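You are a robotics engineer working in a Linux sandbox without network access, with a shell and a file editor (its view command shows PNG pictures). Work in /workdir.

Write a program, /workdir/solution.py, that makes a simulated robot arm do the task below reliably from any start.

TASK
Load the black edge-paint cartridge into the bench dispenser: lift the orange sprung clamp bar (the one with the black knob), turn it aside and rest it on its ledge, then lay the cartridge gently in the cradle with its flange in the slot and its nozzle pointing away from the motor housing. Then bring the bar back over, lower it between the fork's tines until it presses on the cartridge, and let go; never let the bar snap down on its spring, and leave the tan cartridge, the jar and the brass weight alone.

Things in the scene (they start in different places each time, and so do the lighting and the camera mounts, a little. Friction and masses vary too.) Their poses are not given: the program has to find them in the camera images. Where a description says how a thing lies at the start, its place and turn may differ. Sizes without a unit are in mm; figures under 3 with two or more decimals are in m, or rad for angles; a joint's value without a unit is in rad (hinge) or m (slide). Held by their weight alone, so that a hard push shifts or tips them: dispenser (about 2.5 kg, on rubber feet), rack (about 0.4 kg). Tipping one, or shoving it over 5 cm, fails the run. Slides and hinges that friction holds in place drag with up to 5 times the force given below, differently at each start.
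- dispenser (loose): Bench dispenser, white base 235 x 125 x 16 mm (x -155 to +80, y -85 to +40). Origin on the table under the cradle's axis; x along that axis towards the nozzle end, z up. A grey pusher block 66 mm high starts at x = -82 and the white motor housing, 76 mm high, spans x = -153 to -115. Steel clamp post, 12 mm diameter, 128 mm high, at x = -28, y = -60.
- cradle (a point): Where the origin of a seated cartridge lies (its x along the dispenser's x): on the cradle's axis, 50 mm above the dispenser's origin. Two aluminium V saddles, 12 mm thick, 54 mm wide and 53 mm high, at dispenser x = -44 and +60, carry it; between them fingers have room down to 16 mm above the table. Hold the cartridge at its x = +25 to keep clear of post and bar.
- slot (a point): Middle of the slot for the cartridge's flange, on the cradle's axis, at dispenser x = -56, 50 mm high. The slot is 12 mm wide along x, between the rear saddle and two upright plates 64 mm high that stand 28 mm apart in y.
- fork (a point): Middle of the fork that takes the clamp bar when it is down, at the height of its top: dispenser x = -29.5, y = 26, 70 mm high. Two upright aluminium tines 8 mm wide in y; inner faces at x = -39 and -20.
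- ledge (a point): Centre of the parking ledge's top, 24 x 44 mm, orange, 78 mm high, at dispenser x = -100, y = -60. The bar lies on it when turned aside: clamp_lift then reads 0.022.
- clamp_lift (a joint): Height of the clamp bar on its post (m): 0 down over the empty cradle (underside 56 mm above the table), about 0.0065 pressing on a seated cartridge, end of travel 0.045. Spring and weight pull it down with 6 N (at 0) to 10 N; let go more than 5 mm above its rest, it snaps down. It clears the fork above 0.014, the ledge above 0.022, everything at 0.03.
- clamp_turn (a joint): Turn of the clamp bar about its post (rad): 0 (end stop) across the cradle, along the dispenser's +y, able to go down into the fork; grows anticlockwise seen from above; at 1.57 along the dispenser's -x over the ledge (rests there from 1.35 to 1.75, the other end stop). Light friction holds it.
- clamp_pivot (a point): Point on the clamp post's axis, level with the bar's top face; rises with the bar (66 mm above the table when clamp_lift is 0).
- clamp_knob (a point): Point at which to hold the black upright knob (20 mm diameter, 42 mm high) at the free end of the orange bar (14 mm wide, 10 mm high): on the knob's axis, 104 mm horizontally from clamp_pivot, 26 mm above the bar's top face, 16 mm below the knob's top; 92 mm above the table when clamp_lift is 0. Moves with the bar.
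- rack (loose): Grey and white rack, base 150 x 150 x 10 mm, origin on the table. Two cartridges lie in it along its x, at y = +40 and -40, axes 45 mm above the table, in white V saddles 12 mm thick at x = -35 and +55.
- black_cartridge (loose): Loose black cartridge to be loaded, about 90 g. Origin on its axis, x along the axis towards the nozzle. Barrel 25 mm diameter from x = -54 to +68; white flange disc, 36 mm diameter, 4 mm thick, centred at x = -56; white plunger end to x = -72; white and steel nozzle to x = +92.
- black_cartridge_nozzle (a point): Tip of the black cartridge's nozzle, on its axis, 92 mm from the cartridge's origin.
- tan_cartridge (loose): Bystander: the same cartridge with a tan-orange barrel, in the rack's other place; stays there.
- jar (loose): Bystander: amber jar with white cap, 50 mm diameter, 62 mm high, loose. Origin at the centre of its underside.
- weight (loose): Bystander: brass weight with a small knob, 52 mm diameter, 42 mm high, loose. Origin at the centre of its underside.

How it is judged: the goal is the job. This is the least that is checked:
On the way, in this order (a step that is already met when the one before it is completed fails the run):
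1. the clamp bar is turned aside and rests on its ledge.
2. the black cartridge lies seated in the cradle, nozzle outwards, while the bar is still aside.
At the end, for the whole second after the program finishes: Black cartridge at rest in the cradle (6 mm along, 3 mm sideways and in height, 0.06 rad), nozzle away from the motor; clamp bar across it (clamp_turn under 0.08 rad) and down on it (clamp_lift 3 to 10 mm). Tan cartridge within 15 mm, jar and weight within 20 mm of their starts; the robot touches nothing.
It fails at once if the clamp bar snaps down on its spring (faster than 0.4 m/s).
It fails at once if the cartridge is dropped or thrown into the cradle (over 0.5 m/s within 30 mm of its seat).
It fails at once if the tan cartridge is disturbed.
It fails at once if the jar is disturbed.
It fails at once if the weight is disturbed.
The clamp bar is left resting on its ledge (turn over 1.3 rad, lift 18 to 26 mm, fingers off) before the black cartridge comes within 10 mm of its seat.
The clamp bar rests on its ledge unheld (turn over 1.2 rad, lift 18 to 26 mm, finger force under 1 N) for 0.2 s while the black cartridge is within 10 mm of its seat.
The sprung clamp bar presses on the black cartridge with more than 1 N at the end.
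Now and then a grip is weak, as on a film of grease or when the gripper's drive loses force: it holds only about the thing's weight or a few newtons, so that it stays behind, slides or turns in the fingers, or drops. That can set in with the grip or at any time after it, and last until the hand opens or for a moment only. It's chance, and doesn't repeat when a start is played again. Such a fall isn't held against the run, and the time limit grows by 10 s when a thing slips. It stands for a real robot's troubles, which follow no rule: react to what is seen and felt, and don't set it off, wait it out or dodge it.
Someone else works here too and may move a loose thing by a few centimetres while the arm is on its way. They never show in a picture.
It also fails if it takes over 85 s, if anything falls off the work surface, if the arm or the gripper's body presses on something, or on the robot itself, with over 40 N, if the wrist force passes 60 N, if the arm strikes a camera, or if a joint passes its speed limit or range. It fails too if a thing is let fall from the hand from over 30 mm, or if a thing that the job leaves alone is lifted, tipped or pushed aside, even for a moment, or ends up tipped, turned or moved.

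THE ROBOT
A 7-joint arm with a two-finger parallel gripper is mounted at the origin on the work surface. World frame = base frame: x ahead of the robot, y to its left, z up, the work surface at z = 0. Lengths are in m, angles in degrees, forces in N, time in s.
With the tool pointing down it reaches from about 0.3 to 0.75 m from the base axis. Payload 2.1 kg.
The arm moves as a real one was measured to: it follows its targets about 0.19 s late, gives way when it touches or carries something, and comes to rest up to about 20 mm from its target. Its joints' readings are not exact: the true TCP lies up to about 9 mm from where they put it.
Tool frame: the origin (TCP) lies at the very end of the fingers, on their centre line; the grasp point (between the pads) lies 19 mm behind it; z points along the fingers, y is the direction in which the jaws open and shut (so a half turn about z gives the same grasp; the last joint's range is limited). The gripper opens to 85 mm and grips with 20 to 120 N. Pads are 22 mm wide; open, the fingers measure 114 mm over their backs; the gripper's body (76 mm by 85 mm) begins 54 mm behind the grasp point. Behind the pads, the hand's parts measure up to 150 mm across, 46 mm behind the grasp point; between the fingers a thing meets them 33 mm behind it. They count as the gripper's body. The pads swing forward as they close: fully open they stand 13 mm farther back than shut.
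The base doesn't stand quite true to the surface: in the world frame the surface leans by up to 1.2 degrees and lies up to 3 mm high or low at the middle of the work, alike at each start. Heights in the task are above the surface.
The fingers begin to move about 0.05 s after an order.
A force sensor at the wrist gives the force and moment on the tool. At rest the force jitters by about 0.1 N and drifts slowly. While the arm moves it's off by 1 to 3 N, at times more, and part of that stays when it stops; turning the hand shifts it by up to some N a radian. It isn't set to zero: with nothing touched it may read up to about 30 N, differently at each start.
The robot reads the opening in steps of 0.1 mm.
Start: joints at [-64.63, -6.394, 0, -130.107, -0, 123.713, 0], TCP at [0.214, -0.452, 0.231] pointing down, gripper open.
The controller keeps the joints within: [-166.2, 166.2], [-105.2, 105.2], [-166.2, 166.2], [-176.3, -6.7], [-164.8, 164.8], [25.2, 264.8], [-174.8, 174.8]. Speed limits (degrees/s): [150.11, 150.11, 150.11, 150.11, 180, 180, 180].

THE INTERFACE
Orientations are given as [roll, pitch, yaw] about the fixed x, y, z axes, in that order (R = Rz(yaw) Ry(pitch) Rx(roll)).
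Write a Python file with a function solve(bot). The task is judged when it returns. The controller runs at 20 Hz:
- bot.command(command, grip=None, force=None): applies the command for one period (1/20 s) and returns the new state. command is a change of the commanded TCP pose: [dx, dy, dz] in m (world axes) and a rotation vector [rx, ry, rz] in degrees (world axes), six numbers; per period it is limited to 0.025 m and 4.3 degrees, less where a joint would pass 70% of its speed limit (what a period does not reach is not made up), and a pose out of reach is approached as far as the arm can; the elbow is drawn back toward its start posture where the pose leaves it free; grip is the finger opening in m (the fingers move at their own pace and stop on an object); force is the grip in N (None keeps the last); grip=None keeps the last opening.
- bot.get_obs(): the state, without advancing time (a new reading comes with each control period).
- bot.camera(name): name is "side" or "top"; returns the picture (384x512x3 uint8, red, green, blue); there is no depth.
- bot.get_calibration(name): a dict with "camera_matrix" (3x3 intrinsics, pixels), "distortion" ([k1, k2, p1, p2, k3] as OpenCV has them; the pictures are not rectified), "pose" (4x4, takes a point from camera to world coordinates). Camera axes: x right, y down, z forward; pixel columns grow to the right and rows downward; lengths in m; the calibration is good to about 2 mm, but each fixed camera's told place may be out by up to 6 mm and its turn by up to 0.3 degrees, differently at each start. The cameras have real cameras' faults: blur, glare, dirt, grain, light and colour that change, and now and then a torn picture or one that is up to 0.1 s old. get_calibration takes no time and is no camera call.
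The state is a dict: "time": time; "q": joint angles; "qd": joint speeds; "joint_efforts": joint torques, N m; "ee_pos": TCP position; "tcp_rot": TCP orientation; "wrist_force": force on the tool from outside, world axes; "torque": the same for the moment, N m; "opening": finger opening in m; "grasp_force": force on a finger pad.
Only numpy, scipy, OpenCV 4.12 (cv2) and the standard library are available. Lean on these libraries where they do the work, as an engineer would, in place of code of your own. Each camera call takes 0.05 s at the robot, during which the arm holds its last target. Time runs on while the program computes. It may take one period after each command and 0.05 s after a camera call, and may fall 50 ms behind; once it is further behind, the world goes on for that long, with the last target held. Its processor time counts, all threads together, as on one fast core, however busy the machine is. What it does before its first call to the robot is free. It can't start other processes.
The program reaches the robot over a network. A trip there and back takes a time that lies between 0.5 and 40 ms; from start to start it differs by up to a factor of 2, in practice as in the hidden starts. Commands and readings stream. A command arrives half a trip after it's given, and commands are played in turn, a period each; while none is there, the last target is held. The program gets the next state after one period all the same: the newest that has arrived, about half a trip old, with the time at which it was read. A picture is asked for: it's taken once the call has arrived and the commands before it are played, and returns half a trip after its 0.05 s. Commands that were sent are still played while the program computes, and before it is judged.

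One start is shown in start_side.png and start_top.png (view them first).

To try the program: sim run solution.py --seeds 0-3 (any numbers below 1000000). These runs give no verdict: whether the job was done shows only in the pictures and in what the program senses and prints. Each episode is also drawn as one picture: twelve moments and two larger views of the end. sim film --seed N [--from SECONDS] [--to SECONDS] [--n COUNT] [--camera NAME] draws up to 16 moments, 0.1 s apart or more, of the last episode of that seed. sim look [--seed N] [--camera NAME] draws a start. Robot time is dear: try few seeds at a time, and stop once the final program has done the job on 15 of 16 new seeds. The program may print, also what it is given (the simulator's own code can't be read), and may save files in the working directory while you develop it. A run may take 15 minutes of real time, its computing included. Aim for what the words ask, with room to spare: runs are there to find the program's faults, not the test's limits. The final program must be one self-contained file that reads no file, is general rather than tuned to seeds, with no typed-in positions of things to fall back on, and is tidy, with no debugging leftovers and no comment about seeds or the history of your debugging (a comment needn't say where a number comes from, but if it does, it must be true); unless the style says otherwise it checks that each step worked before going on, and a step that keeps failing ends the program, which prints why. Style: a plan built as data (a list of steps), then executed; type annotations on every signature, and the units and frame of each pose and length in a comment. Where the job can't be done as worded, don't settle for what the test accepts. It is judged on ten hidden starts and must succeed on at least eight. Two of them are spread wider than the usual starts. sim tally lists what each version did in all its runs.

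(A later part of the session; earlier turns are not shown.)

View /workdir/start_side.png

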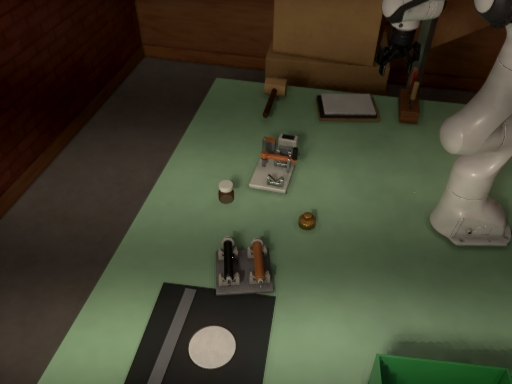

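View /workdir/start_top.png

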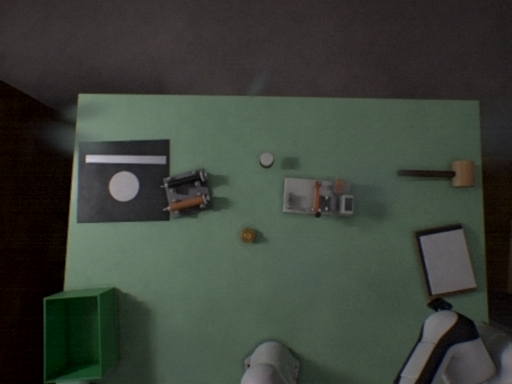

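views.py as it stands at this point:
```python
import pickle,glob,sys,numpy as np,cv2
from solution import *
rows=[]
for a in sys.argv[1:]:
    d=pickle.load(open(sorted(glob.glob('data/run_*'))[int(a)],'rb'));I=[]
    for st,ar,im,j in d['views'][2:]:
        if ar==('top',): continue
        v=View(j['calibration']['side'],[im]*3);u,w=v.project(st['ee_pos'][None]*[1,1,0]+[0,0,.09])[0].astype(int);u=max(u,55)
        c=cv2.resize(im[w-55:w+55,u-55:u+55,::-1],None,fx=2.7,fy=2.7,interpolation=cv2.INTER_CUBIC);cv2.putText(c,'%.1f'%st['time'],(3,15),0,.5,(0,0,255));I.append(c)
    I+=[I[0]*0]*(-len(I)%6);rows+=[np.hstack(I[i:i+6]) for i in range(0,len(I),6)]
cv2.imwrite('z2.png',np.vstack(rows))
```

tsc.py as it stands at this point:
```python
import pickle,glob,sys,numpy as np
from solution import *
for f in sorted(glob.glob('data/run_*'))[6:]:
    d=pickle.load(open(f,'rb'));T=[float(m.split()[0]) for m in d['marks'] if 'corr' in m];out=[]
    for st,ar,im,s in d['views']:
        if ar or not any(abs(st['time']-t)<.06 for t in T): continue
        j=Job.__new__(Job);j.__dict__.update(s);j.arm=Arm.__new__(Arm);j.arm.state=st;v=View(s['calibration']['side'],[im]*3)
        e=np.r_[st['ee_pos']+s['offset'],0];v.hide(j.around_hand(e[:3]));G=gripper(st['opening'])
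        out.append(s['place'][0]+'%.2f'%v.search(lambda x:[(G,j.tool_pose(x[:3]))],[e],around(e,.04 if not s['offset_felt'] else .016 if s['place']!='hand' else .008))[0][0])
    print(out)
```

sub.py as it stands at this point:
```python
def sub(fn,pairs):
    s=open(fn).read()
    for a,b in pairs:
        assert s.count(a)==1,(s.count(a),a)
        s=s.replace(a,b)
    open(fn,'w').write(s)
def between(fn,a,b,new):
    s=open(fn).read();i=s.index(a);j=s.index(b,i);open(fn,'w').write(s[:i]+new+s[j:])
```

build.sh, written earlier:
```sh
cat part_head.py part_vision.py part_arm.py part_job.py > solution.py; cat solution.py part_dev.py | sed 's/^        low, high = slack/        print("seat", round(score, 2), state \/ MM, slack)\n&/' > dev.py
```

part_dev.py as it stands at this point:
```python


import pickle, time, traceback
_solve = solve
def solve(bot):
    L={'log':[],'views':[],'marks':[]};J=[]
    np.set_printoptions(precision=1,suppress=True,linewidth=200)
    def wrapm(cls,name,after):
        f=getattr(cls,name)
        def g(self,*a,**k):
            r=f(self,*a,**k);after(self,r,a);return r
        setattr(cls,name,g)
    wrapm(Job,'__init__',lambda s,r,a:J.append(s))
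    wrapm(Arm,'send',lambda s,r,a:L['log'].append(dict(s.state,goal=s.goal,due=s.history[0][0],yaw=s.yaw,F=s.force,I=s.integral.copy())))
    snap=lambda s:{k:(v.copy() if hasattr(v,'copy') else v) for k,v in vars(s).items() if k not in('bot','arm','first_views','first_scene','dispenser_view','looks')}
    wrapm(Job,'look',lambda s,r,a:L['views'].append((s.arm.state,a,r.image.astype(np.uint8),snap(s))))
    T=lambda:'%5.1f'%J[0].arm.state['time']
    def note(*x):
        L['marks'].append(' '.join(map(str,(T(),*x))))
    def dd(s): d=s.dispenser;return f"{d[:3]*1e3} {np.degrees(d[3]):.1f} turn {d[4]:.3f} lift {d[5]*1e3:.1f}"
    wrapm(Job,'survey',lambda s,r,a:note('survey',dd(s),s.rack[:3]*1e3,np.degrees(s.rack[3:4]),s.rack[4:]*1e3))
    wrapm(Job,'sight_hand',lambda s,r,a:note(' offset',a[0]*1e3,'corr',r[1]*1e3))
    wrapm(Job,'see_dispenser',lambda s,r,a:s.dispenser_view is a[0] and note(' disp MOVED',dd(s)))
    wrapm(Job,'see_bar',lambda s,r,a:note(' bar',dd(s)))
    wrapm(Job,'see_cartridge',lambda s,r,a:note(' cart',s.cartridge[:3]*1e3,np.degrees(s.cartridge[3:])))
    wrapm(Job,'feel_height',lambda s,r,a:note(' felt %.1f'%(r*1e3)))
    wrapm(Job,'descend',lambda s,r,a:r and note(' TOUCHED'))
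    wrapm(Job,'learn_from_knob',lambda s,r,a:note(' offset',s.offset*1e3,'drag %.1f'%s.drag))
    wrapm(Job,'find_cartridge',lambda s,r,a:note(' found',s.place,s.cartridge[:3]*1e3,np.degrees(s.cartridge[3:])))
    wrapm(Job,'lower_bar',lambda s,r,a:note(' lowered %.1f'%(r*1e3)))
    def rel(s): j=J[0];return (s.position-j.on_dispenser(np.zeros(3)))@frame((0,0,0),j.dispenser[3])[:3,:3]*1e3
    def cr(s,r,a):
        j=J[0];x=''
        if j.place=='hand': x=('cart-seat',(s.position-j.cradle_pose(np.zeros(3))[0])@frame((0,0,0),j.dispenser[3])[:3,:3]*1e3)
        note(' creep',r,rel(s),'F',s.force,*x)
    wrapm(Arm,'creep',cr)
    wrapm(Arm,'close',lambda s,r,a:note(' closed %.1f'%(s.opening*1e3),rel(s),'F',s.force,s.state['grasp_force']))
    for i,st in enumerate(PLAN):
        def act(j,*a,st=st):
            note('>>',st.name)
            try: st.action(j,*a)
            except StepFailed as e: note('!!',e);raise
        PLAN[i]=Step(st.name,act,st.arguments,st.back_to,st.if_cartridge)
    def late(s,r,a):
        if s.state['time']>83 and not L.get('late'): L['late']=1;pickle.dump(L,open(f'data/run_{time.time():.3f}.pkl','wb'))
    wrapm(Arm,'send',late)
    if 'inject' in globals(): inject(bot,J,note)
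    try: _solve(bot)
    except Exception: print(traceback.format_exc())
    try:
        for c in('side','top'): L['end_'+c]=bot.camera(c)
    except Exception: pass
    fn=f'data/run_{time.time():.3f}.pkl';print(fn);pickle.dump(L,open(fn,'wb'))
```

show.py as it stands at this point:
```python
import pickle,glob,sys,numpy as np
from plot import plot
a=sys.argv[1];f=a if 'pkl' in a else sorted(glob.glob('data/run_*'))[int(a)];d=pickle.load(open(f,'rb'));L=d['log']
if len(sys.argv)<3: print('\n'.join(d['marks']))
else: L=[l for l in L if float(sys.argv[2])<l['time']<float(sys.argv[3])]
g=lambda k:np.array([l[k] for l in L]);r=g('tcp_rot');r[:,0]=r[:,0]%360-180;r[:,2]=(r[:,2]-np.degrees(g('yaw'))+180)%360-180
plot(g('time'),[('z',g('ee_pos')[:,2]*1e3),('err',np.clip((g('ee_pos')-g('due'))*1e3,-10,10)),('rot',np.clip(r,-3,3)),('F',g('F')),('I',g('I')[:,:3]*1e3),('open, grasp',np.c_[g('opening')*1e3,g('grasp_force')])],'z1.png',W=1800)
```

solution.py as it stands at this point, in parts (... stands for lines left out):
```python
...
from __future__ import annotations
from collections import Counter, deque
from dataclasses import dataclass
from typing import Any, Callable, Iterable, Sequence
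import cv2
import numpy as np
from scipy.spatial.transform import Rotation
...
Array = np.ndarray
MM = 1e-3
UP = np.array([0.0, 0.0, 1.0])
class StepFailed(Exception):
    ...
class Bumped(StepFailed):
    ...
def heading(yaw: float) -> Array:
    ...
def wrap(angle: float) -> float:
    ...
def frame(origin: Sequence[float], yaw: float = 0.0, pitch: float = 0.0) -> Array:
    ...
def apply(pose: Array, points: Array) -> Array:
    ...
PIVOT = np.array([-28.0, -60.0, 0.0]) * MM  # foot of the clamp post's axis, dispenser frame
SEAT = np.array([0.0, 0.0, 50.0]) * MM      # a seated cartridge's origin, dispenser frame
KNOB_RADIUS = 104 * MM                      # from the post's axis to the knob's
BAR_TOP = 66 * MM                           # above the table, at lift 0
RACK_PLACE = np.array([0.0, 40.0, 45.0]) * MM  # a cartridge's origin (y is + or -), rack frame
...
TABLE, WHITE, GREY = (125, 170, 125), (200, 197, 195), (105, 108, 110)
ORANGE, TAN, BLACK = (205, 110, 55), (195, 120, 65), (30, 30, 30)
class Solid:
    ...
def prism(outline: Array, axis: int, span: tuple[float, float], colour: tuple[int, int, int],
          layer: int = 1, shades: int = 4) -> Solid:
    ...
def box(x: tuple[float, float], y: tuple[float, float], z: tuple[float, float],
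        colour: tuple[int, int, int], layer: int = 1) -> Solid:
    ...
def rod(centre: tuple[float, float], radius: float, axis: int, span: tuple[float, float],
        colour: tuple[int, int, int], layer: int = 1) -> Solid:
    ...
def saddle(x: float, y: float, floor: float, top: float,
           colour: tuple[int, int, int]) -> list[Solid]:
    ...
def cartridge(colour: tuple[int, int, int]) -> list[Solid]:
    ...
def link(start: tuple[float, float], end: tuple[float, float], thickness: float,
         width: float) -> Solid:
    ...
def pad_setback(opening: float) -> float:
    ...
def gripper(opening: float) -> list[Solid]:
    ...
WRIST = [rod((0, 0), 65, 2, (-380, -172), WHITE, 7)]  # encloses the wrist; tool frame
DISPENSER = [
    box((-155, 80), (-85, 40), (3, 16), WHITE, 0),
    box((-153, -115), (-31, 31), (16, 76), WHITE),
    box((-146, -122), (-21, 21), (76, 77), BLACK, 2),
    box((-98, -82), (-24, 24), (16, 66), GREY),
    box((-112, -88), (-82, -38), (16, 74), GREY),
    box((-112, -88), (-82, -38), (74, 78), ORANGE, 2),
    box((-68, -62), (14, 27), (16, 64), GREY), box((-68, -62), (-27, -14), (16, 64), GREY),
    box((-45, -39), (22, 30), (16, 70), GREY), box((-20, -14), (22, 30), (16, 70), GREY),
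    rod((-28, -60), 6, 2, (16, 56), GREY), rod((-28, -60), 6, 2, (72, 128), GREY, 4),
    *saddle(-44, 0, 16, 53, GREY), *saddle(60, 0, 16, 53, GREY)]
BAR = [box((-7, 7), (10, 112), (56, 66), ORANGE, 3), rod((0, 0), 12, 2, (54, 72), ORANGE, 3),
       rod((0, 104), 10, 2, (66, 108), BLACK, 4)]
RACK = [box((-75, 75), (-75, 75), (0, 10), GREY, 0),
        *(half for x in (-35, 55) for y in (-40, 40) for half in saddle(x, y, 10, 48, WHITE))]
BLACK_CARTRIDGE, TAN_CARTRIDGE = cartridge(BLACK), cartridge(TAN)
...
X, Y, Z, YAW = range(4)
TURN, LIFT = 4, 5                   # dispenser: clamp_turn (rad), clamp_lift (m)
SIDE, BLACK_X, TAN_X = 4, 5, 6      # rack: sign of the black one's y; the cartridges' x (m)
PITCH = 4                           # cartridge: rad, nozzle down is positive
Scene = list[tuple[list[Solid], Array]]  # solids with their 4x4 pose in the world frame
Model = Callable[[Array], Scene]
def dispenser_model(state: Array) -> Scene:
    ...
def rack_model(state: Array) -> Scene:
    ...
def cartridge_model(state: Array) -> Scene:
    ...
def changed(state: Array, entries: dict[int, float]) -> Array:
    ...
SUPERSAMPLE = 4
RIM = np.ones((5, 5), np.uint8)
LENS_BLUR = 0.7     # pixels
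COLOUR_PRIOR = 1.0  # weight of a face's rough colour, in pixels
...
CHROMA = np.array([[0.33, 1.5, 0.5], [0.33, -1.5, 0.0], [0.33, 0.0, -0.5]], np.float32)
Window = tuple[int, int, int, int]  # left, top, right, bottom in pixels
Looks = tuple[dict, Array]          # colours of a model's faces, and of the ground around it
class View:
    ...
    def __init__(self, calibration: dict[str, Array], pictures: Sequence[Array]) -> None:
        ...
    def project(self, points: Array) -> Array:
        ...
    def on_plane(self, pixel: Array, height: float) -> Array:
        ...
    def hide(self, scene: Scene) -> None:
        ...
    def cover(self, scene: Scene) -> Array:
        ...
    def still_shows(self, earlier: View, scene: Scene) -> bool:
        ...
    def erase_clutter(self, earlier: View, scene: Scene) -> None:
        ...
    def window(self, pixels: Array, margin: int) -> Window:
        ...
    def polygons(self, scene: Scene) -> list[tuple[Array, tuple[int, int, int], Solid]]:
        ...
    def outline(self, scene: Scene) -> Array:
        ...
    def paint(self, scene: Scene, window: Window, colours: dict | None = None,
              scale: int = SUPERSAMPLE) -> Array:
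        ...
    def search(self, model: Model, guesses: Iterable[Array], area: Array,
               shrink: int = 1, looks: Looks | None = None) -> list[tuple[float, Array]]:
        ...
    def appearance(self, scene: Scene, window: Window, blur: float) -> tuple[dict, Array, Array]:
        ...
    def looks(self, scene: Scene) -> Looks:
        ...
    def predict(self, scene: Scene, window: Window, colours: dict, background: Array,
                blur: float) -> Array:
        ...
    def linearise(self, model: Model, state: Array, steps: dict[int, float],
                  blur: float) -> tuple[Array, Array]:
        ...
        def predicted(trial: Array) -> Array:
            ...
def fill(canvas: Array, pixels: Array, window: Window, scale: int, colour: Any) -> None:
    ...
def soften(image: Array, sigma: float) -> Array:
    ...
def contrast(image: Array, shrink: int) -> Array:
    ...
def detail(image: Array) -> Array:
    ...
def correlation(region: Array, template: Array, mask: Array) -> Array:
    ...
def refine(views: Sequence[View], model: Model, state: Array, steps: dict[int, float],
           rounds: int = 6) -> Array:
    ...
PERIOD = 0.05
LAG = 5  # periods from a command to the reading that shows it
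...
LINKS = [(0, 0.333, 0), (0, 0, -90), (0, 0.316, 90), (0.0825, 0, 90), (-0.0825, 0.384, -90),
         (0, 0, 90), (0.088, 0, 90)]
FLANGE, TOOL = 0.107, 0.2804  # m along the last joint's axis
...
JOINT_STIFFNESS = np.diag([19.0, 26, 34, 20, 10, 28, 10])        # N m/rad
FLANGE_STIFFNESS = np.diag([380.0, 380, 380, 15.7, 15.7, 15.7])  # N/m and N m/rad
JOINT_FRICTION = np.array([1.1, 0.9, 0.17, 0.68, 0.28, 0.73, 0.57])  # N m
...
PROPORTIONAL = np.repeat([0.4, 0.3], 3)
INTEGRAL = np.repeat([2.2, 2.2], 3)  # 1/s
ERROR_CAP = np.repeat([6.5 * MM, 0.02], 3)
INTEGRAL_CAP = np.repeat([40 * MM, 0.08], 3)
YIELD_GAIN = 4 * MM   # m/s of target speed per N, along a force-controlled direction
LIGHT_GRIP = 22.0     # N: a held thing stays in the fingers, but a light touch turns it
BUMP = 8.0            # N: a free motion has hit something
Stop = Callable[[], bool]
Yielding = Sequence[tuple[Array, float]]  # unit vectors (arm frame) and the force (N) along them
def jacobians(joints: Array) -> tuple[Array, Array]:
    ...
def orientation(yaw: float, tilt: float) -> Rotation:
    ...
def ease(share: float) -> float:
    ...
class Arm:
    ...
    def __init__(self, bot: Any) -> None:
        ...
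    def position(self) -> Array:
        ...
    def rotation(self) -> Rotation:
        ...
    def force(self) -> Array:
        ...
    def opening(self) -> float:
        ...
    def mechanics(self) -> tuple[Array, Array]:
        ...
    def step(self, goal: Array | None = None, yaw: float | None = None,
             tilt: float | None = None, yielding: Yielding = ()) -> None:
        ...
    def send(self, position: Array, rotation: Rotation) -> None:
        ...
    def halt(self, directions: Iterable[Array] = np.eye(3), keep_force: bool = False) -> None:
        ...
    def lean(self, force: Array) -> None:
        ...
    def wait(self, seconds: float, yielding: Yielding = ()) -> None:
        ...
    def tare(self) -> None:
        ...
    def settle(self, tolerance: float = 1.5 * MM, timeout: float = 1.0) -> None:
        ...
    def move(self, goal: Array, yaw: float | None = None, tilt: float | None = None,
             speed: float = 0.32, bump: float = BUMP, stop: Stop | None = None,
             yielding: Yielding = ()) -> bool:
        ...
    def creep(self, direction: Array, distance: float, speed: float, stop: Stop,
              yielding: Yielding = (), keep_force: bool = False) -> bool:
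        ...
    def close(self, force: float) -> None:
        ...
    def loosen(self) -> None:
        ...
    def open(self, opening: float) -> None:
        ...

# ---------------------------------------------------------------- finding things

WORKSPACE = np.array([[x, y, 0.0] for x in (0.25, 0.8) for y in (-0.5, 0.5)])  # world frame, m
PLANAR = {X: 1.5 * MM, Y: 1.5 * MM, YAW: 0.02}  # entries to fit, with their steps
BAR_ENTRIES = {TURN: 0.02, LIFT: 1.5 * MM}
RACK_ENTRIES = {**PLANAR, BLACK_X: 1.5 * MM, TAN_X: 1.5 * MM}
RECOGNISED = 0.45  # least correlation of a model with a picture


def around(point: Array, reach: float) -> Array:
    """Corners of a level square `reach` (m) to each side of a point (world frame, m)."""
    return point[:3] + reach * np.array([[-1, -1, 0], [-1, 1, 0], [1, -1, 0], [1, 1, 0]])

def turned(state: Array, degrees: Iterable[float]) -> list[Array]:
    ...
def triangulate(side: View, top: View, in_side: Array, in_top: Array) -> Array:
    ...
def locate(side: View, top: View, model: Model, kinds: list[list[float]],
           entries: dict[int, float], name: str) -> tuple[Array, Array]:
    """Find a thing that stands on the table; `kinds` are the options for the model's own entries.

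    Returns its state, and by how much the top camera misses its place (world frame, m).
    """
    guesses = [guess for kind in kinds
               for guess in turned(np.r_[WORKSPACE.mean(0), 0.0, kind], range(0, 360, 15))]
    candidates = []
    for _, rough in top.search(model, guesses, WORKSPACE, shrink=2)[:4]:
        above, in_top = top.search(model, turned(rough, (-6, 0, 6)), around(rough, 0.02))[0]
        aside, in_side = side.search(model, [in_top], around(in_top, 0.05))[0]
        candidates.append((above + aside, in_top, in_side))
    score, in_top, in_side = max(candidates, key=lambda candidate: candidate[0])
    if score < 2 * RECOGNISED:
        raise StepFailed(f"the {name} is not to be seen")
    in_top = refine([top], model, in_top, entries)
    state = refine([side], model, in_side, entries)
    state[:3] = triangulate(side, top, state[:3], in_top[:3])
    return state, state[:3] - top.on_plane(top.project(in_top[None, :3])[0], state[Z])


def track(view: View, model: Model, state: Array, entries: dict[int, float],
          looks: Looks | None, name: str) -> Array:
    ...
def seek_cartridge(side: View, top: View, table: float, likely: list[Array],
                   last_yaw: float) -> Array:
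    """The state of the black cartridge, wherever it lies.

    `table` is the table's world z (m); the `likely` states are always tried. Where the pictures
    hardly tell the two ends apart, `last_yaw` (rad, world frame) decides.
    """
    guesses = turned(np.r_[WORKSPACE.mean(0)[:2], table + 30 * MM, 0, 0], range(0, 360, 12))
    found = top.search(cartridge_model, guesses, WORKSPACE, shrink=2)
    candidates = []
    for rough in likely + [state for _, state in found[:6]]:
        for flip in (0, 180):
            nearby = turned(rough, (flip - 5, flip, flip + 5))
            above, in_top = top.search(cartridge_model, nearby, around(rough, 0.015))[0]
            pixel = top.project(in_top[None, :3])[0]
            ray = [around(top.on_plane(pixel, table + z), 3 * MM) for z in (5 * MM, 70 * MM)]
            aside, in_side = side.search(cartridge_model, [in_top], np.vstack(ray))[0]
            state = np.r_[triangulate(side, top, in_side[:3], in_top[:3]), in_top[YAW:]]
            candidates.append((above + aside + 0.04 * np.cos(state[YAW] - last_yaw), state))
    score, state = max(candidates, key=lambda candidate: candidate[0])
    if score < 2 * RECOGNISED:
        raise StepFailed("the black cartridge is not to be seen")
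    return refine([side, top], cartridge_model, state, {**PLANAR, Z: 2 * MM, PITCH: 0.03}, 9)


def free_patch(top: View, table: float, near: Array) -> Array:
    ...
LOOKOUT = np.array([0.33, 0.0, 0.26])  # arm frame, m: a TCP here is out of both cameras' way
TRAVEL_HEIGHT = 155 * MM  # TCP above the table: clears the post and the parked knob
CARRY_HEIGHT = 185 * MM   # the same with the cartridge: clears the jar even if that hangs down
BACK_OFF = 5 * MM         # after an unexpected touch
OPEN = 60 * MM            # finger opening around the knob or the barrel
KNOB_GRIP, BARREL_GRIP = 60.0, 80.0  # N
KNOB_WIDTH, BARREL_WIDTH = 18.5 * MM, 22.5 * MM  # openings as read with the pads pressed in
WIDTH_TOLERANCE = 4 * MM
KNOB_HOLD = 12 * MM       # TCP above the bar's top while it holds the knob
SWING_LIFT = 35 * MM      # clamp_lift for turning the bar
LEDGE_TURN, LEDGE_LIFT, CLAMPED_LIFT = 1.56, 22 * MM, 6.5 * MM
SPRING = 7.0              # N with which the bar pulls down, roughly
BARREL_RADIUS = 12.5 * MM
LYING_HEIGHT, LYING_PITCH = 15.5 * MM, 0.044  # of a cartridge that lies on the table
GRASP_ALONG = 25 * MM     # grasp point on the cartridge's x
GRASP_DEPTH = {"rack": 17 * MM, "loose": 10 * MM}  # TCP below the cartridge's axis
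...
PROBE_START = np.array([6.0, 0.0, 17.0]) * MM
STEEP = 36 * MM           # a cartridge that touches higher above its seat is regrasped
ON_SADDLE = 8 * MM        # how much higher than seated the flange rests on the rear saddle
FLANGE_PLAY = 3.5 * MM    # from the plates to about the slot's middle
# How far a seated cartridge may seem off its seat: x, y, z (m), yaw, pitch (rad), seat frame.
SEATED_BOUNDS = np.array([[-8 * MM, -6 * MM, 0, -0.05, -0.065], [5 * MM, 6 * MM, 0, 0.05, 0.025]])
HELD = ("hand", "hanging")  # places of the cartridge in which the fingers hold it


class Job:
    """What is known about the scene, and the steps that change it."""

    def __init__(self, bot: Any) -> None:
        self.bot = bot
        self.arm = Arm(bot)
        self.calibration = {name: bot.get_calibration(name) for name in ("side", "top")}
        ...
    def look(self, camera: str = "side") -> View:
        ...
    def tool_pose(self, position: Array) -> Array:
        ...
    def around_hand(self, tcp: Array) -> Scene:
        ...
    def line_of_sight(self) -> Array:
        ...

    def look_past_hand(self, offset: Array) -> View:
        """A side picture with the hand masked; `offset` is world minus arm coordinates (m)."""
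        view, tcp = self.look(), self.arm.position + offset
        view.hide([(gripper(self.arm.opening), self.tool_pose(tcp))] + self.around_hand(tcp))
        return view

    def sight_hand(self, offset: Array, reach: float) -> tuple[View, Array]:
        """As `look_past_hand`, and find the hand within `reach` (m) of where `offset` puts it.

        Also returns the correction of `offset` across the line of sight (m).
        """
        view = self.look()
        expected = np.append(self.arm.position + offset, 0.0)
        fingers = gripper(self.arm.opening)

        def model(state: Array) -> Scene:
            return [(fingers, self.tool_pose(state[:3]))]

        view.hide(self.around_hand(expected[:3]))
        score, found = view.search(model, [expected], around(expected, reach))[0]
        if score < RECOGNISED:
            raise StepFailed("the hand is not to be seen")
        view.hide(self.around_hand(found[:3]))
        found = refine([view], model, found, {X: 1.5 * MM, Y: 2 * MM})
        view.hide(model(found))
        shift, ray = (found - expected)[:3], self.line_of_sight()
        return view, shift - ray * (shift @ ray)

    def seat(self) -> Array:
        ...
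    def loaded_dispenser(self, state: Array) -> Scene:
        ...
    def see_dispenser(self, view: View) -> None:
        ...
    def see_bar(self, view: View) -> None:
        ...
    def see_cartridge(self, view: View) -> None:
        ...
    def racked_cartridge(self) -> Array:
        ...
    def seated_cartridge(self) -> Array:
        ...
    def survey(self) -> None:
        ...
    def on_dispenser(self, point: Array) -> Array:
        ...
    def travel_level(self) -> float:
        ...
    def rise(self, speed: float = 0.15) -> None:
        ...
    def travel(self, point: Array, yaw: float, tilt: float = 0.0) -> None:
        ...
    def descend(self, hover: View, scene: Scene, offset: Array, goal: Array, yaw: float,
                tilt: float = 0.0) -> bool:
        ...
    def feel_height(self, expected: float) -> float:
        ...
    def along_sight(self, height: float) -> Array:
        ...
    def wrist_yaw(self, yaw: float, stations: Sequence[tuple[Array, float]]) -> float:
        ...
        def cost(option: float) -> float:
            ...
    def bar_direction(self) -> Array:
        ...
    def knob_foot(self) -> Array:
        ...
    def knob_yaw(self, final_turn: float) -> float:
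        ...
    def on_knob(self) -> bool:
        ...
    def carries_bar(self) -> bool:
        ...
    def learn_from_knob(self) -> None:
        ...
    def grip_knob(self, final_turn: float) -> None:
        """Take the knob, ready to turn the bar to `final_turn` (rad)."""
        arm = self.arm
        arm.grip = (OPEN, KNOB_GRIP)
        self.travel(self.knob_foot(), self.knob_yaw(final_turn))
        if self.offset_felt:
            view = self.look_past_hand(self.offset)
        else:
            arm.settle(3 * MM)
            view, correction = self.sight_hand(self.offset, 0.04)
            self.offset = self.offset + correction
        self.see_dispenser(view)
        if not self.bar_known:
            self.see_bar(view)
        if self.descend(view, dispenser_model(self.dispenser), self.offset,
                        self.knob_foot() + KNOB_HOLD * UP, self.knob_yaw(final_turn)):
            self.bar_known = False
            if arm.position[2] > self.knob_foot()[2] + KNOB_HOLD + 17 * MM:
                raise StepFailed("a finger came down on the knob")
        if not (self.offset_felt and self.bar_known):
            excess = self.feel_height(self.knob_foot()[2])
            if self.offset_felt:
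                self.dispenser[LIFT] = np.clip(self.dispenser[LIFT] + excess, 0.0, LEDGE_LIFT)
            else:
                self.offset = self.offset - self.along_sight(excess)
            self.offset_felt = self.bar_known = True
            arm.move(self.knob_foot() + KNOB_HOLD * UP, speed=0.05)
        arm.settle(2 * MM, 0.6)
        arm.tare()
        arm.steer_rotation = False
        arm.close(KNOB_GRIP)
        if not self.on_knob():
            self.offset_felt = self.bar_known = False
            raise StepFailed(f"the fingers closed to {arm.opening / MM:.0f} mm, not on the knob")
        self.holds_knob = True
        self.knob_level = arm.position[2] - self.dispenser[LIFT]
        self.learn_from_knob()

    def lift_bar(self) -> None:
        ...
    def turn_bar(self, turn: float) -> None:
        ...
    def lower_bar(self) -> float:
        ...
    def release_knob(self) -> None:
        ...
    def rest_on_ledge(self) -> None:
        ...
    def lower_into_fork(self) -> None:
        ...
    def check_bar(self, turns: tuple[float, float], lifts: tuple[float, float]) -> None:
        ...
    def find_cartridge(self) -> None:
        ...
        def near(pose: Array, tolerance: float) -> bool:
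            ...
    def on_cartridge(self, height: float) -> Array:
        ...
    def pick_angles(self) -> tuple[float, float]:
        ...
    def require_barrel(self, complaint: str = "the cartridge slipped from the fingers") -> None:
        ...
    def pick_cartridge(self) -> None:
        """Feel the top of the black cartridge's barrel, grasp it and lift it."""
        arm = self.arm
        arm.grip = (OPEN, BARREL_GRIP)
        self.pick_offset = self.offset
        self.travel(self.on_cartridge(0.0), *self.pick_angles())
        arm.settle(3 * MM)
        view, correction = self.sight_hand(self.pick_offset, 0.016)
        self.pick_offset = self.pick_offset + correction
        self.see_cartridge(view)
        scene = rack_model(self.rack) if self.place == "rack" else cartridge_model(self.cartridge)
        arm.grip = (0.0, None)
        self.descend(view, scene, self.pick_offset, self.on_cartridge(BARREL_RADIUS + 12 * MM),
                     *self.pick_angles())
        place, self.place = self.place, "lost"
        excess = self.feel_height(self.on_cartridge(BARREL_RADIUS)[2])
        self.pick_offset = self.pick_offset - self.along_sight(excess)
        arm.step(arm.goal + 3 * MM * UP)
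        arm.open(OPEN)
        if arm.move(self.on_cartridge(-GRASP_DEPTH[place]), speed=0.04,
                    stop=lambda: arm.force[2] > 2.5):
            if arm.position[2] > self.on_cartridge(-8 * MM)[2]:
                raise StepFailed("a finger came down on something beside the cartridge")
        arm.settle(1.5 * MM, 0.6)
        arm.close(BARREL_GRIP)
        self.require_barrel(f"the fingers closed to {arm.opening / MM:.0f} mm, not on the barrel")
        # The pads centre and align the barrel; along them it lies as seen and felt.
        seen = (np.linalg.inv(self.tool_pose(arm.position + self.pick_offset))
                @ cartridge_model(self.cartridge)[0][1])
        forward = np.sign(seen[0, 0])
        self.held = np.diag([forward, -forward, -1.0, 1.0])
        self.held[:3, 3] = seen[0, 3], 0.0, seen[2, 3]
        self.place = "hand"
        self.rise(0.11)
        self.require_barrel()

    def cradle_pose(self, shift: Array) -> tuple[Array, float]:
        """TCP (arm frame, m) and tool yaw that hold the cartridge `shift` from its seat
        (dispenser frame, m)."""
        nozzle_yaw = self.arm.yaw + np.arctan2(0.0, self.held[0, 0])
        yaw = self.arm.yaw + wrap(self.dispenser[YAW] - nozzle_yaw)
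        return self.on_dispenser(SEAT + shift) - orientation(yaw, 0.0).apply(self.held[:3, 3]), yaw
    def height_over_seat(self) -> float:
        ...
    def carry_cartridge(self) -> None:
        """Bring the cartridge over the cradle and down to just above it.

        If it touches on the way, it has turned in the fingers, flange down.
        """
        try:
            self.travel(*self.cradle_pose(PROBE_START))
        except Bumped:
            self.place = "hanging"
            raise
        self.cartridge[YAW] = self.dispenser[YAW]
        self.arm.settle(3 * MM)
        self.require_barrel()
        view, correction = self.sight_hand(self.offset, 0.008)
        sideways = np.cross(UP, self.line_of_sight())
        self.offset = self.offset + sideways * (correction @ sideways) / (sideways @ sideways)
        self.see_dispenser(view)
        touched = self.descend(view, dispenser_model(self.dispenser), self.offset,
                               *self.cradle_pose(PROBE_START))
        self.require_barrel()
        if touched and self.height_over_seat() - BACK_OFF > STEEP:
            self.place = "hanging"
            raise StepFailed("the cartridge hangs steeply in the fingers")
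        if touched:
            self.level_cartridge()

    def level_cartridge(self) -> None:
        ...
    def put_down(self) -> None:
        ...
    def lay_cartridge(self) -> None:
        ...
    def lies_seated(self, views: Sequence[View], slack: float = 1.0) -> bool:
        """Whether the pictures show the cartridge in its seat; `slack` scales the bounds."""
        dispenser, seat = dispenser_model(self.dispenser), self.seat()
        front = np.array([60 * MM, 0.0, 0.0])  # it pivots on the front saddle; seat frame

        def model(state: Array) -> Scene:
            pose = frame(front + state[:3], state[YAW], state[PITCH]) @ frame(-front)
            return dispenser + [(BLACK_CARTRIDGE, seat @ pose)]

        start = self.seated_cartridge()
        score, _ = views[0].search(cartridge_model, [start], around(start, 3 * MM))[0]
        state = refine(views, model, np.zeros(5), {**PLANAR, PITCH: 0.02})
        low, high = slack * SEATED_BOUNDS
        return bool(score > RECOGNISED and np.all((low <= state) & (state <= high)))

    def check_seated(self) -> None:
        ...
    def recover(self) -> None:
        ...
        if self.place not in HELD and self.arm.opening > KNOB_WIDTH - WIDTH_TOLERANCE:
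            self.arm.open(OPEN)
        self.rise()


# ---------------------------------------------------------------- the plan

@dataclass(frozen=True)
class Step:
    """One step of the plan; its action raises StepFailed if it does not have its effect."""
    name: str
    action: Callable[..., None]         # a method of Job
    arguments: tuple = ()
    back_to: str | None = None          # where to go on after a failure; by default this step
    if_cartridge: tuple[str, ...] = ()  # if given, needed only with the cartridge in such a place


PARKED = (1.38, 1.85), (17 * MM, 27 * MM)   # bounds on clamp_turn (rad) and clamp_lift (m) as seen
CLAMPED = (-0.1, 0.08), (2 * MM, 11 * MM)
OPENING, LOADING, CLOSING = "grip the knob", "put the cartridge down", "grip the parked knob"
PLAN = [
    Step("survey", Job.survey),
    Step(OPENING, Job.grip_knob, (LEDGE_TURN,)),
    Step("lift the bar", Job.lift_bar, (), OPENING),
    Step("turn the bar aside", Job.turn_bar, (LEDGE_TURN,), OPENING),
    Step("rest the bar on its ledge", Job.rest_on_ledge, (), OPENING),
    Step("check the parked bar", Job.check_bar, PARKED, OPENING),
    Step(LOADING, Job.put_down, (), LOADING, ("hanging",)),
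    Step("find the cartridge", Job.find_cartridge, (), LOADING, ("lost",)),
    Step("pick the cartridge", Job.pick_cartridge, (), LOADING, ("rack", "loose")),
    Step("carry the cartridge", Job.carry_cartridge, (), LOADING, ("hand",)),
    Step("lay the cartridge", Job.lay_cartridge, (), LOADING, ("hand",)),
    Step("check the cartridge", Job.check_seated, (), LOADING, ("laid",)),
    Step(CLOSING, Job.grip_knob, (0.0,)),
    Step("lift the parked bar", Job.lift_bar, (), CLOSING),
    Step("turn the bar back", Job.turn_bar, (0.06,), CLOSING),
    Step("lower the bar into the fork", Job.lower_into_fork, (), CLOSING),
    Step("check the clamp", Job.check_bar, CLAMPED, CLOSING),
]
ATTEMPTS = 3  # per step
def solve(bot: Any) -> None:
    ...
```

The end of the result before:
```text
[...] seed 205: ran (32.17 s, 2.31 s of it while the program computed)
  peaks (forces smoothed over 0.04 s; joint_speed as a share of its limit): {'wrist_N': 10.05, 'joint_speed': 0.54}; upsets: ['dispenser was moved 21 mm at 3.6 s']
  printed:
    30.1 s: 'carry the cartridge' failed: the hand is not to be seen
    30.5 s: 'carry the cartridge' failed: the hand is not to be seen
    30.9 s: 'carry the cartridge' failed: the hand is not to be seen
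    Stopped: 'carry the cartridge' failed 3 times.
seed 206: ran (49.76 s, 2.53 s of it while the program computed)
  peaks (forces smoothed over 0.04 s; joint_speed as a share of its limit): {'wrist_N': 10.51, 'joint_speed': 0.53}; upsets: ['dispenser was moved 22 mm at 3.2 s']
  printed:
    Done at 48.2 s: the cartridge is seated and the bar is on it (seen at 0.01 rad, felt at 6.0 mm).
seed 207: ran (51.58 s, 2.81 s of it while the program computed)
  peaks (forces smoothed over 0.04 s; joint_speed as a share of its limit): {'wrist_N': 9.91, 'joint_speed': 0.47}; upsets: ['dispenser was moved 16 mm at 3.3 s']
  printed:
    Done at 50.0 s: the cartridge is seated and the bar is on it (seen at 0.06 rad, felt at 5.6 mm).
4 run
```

```bash
cd /workdir; sim run dev.py --seeds 205 | grep -v drawn; python3 show.py -1; python3 views.py -1; sed -i 's/\[6:\]/[-1:]/' tsc.py; python3 tsc.py
```

View /workdir/z2.png

```text
seed 205: ran (32.28 s, 2.21 s of it while the program computed)
  peaks (forces smoothed over 0.04 s; joint_speed as a share of its limit): {'wrist_N': 10.08, 'joint_speed': 0.54}; upsets: ['dispenser was moved 21 mm at 3.6 s']
  printed:
    29.9 s: 'carry the cartridge' failed: the hand is not to be seen
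    30.5 s: 'carry the cartridge' failed: the hand is not to be seen
    30.8 s: 'carry the cartridge' failed: the hand is not to be seen
    Stopped: 'carry the cartridge' failed 3 times.
    data/run_1799217988.006.pkl
1 run
  0.0 >> survey
  0.5 >> grip the knob
  4.8  offset [0. 0. 0.] corr [ 4.7  6.6 -7.9]
  4.8  disp MOVED [621.4 -57.9  -8.6] 72.1 turn 0.000 lift 0.0
  8.6  creep True [-27.1  43.3  60. ] F [-2.3  1.   5.3]
  8.6  felt -0.3
 10.6  closed 18.2 [-28.3  42.5  79. ] F [-1.4  0.4  3.8] 58.45248520374298
 10.6  offset [ 3.2  7.4 -7.7] drag 0.0
 10.6 >> lift the bar
 12.0 >> turn the bar aside
 14.9  offset [ 3.2  7.4 -7.7] drag -1.0
 14.9 >> rest the bar on its ledge
 15.8  creep True [-132.   -59.6  101.5] F [-2.   0.5 -1.2]
 15.8  lowered 22.5
 17.3 >> check the parked bar
 17.6  bar [621.4 -57.9  -8.6] 72.1 turn 1.587 lift 22.9
 17.6 >> pick the cartridge
 20.3  offset [ 3.2  7.4 -7.7] corr [-1.8 -2.3  2.4]
 20.3  cart [389.1 200.4  40.6] [47.2  0. ]
 23.4  creep True [200.2 288.8  56. ] F [-2.2 -0.7  7.6]
 23.4  felt -3.2
 25.9  closed 22.9 [197.4 288.1  25.9] F [-0.4  0.1 -0.6] 78.29300165176392
 27.6 >> carry the cartridge
 29.9 !! the hand is not to be seen
 29.9 >> carry the cartridge
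 30.5 !! the hand is not to be seen
 30.5 >> carry the cartridge
 30.8 !! the hand is not to be seen
['r0.64', 'r0.79']
```

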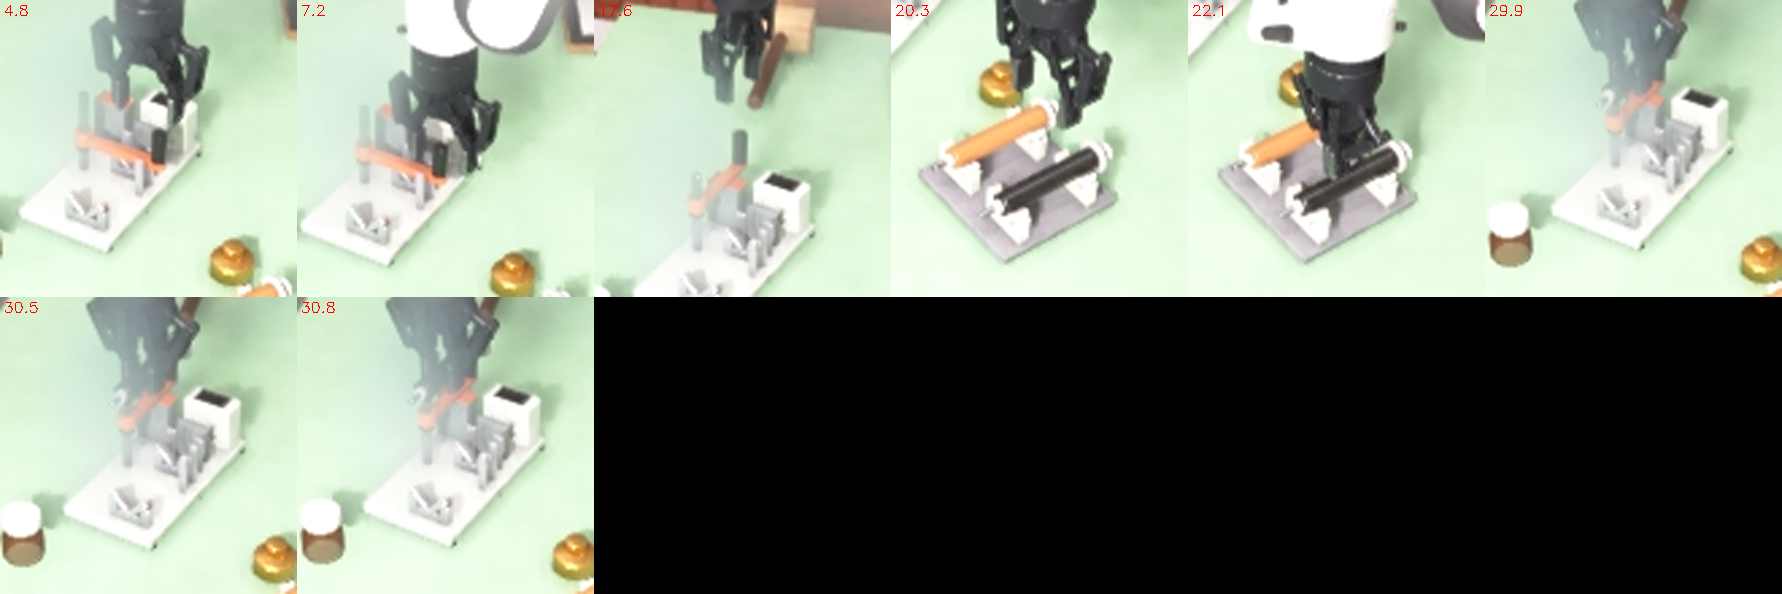

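```bash
cd /workdir; python3 - <<'E'
from sub import *
between('part_job.py',"    def sight_hand(","    def seat(",'''    def sight_hand(self, offset: Array, reach: float) -> Sighting:
        """Look for the hand within `reach` (m) of where `offset` (m) puts it."""
        self.arm.settle(3 * MM)
        view = self.look()
        expected = np.append(self.arm.position + offset, 0.0)
        fingers = gripper(self.arm.opening)

        def model(state: Array) -> Scene:
            return [(fingers, self.tool_pose(state[:3]))]

        view.hide(self.around_hand(expected[:3]))
        score, found = view.search(model, [expected], around(expected, reach))[0]
        view.hide(self.around_hand(found[:3]))
        found = refine([view], model, found, {X: 1.5 * MM, Y: 2 * MM})
        view.hide(model(found))
        shift, ray = (found - expected)[:3], self.line_of_sight()
        return Sighting(score, shift - ray * (shift @ ray), view)

    def calibrate_hand(self, offset: Array, reach: float) -> Sighting:
        """As `sight_hand`, but step aside if dirt, glare or clutter spoils the view."""
        start = self.arm.goal
        inward = -heading(np.arctan2(start[1], start[0]))
        best = self.sight_hand(offset, reach)
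        for shift in (0.07 * inward, 0.07 * UP):
            if best.score < CLEARLY_SEEN:
                self.arm.move(start + shift)
                best = max(best, self.sight_hand(offset, reach), key=lambda seen: seen.score)
        if best.score < RECOGNISED:
            raise StepFailed("the hand is not to be seen")
        return best

''')
sub('part_job.py',[
("class Job:",'''@dataclass(frozen=True)
class Sighting:
    """The hand as the side camera sees it."""
    score: float       # correlation with the picture
    correction: Array  # of world minus arm coordinates, across the line of sight (m)
    view: View         # the picture, with the hand masked


class Job:'''),
("RECOGNISED = 0.45  # least correlation of a model with a picture","RECOGNISED, CLEARLY_SEEN = 0.33, 0.55  # correlations of a model with a picture"),
("""            arm.settle(3 * MM)
            view, correction = self.sight_hand(self.offset, 0.04)
            self.offset = self.offset + correction
""","""            seen = self.calibrate_hand(self.offset, 0.04)
            view, self.offset = seen.view, self.offset + seen.correction
"""),
("""        arm.settle(3 * MM)
        view, correction = self.sight_hand(self.pick_offset, 0.016)
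        self.pick_offset = self.pick_offset + correction
""","""        seen = self.calibrate_hand(self.offset, 0.016)
        view, self.pick_offset = seen.view, self.offset + seen.correction
"""),
("        seen = (np.linalg.inv(self.tool_pose(arm.position + self.pick_offset))\n                @","        pose = (np.linalg.inv(self.tool_pose(arm.position + self.pick_offset))\n                @"),
("np.sign(seen[0, 0])","np.sign(pose[0, 0])"),("seen[0, 3], 0.0, seen[2, 3]","pose[0, 3], 0.0, pose[2, 3]"),
("""        self.arm.settle(3 * MM)
        self.require_barrel()
        view, correction = self.sight_hand(self.offset, 0.008)
        sideways = np.cross(UP, self.line_of_sight())
        self.offset = self.offset + sideways * (correction @ sideways) / (sideways @ sideways)
        self.see_dispenser(view)
        touched = self.descend(view,""","""        self.require_barrel()
        seen = self.sight_hand(self.offset, 0.008)
        if seen.score > CLEARLY_SEEN:  # otherwise the offset from the knob will do
            sideways = np.cross(UP, self.line_of_sight())
            sideways /= np.linalg.norm(sideways)
            self.offset = self.offset + sideways * (seen.correction @ sideways)
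        self.see_dispenser(seen.view)
        touched = self.descend(seen.view,"""),
("CLAMPED = (-0.1, 0.08), (2 * MM, 11 * MM)","CLAMPED = (-0.12, 0.12), (2 * MM, 11 * MM)  # at this lift the fork confines the turn"),
("""    if score < 2 * RECOGNISED:
        raise StepFailed("the black cartridge""","""    if score < RECOGNISED + CLEARLY_SEEN:
        raise StepFailed("the black cartridge"""),
("bool(score > RECOGNISED and np.all","bool(score > CLEARLY_SEEN / slack and np.all"),
])
sub('part_dev.py',[("'corr',r[1]*1e3)","'corr',r.correction*1e3,round(r.score,2))")])
E
sh build.sh;awk 'length>100{print FNR": "length}' solution.py; cat > tsm.py <<'E'
import pickle,glob,numpy as np
from solution import *
from multiprocessing import Pool
def smudge(im,c,a=.72,r=24):
    y,x=np.mgrid[:384,:512];w=(a*np.exp(-((x-c[0])**2+(y-c[1])**2)/2/r**2))[...,None];f=im.astype(np.float32)
    g=np.median(f[100:300,200:400])*.95
    return ((1-w)*f+w*g).astype(np.uint8)
def one(f):
    rng=np.random.default_rng(len(f)+int(f[-7:-4]));V=pickle.load(open(f,'rb'))['views'];cal=V[0][3]['calibration'];j=V[2][3];out=[]
    for name,model,kinds,ent in(('dispenser',dispenser_model,[[0,0]],PLANAR),('rack',rack_model,[[1,0,0],[-1,0,0]],RACK_ENTRIES)):
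      for cam in(0,1):
        I=[V[0][2],V[1][2]];C=[cal['top'],cal['side']]
        I[cam]=smudge(I[cam],View(C[cam],[I[cam]]*3).project(j[name][None,:3]+[0,0,.04])[0]+rng.normal(size=2)*12)
        try:
            s,_=locate(View(C[1],[I[1]]*3),View(C[0],[I[0]]*3),model,kinds,ent,name);e=s-j[name];out.append('%s%d %4.1f %4.1f'%(name[0],cam,np.linalg.norm(e[:3])*1e3,np.degrees(wrap(e[3]))))
        except StepFailed: out.append(name[0]+str(cam)+' FAIL')
    return ' | '.join(out)
if __name__=='__main__':
    with Pool(4) as p: print('\n'.join(p.map(one,sorted(glob.glob('data/run_*'))[1:])))
E
OMP_NUM_THREADS=1 python3 tsm.py; sim run dev.py --seeds 205 | grep -v drawn; python3 show.py -1 | sed -n '/carry the/,$p'
```

```text
d0  1.9  0.0 | d1  0.5  0.0 | r0  1.6  0.0 | r1  0.6 -0.1
d0  0.1  0.0 | d1  0.5 -0.1 | r0  2.4  0.0 | r1  0.7  0.2
d0  0.0  0.0 | d1  0.5 -0.2 | r0  1.4  0.0 | r1  0.4  0.1
d0  0.0  0.0 | d1  0.2  0.4 | r0  1.0  0.0 | r1  1.1  0.1
d0  1.1 -0.0 | d1  0.6  0.2 | r0  0.7  0.0 | r1  1.2  0.3
d0  0.3  0.0 | d1  0.7  0.3 | r0  0.6  0.0 | r1  0.5  0.1
d0  0.3 -0.0 | d1  1.5 -0.1 | r0  2.6  0.0 | r1  8.1  0.2
d0  0.0  0.0 | d1  0.2  0.0 | r0  0.4  0.0 | r1  0.9  0.1
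d0  0.2  0.0 | d1  0.3  0.0 | r0  2.7  0.0 | r1  1.2  0.1
d0  2.3  0.0 | d1  0.8 -0.2 | r0  3.3 -0.0 | r1  2.6 -0.1
d0  1.2 -0.0 | d1  0.1  0.1 | r0  1.5  0.0 | r1  1.2 -0.0
d0  1.3  0.0 | d1  1.1  0.1 | r0  1.1  0.0 | r1  1.3  0.1
d0  0.1  0.0 | d1  0.5 -0.0 | r0  1.5  0.0 | r1  0.8  0.1
d0  0.7  0.0 | d1  0.7  0.0 | r0  1.9  0.0 | r1  2.4  0.0
d0  0.2  0.0 | d1  0.3  0.3 | r0  1.9  0.0 | r1  0.9 -0.0
d0  0.6  0.0 | d1  0.3 -0.1 | r0  2.4 -0.0 | r1  5.4 -0.1
d0  0.7  0.0 | d1  0.9 -0.0 | r0  2.4 -0.0 | r1  5.3  0.0
d0  0.4  0.0 | d1  0.7 -0.0 | r0  1.8  0.0 | r1  2.2 -0.1
d0  0.7  0.0 | d1  0.7  0.1 | r0  2.5 -0.0 | r1  0.2  0.1
seed 205: ran (52.07 s, 2.7 s of it while the program computed)
  peaks (forces smoothed over 0.04 s; joint_speed as a share of its limit): {'wrist_N': 10.05, 'joint_speed': 0.54}; upsets: ['dispenser was moved 21 mm at 3.5 s']
  printed:
    seat 0.69 [ -0.6  -1.    0.   14.9 -15.4] 1.7
    Done at 50.4 s: the cartridge is seated and the bar is on it (seen at -0.01 rad, felt at 6.1 mm).
    data/run_1799218116.561.pkl
1 run
 27.6 >> carry the cartridge
 30.0  offset [ 3.2  7.3 -7.6] corr [ 0.5 -1.2  1.9] 0.42
 32.4 >> lay the cartridge
 33.7  creep True [23.3 -1.2 49.8] F [1.  2.9 0.3] cart-seat [-2.3 -1.2 17.5]
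 35.6  creep True [26.2 -1.2 32.5] F [-0.1 -0.1  3.5] cart-seat [ 0.6 -1.2  0.2]
 36.5  creep True [26.4 -1.2 31.8] F [-2.8 -0.6  8.3] cart-seat [ 0.8 -1.2 -0.4]
 37.9 >> check the cartridge
 40.1 >> grip the parked knob
 42.7  closed 18.3 [-132.2  -61.4   99.2] F [0.3 0.6 1.1] 58.870861530303955
 42.7  offset [ 3.2  7.5 -7.6] drag -1.1
 42.7 >> lift the parked bar
 43.4 >> turn the bar back
 46.2  offset [ 2.6  7.7 -7.6] drag -0.4
 46.2 >> lower the bar into the fork
 46.9  creep True [-31.5  44.1 113.1] F [ 0.3 -1.9 -8.5]
 48.5  creep True [-31.6  43.9  83.3] F [-3.5  0.5  1.9]
 48.5  lowered 6.1
 50.1 >> check the clamp
 50.4  bar [621.6 -57.9  -8.6] 72.0 turn -0.015 lift 7.9
```

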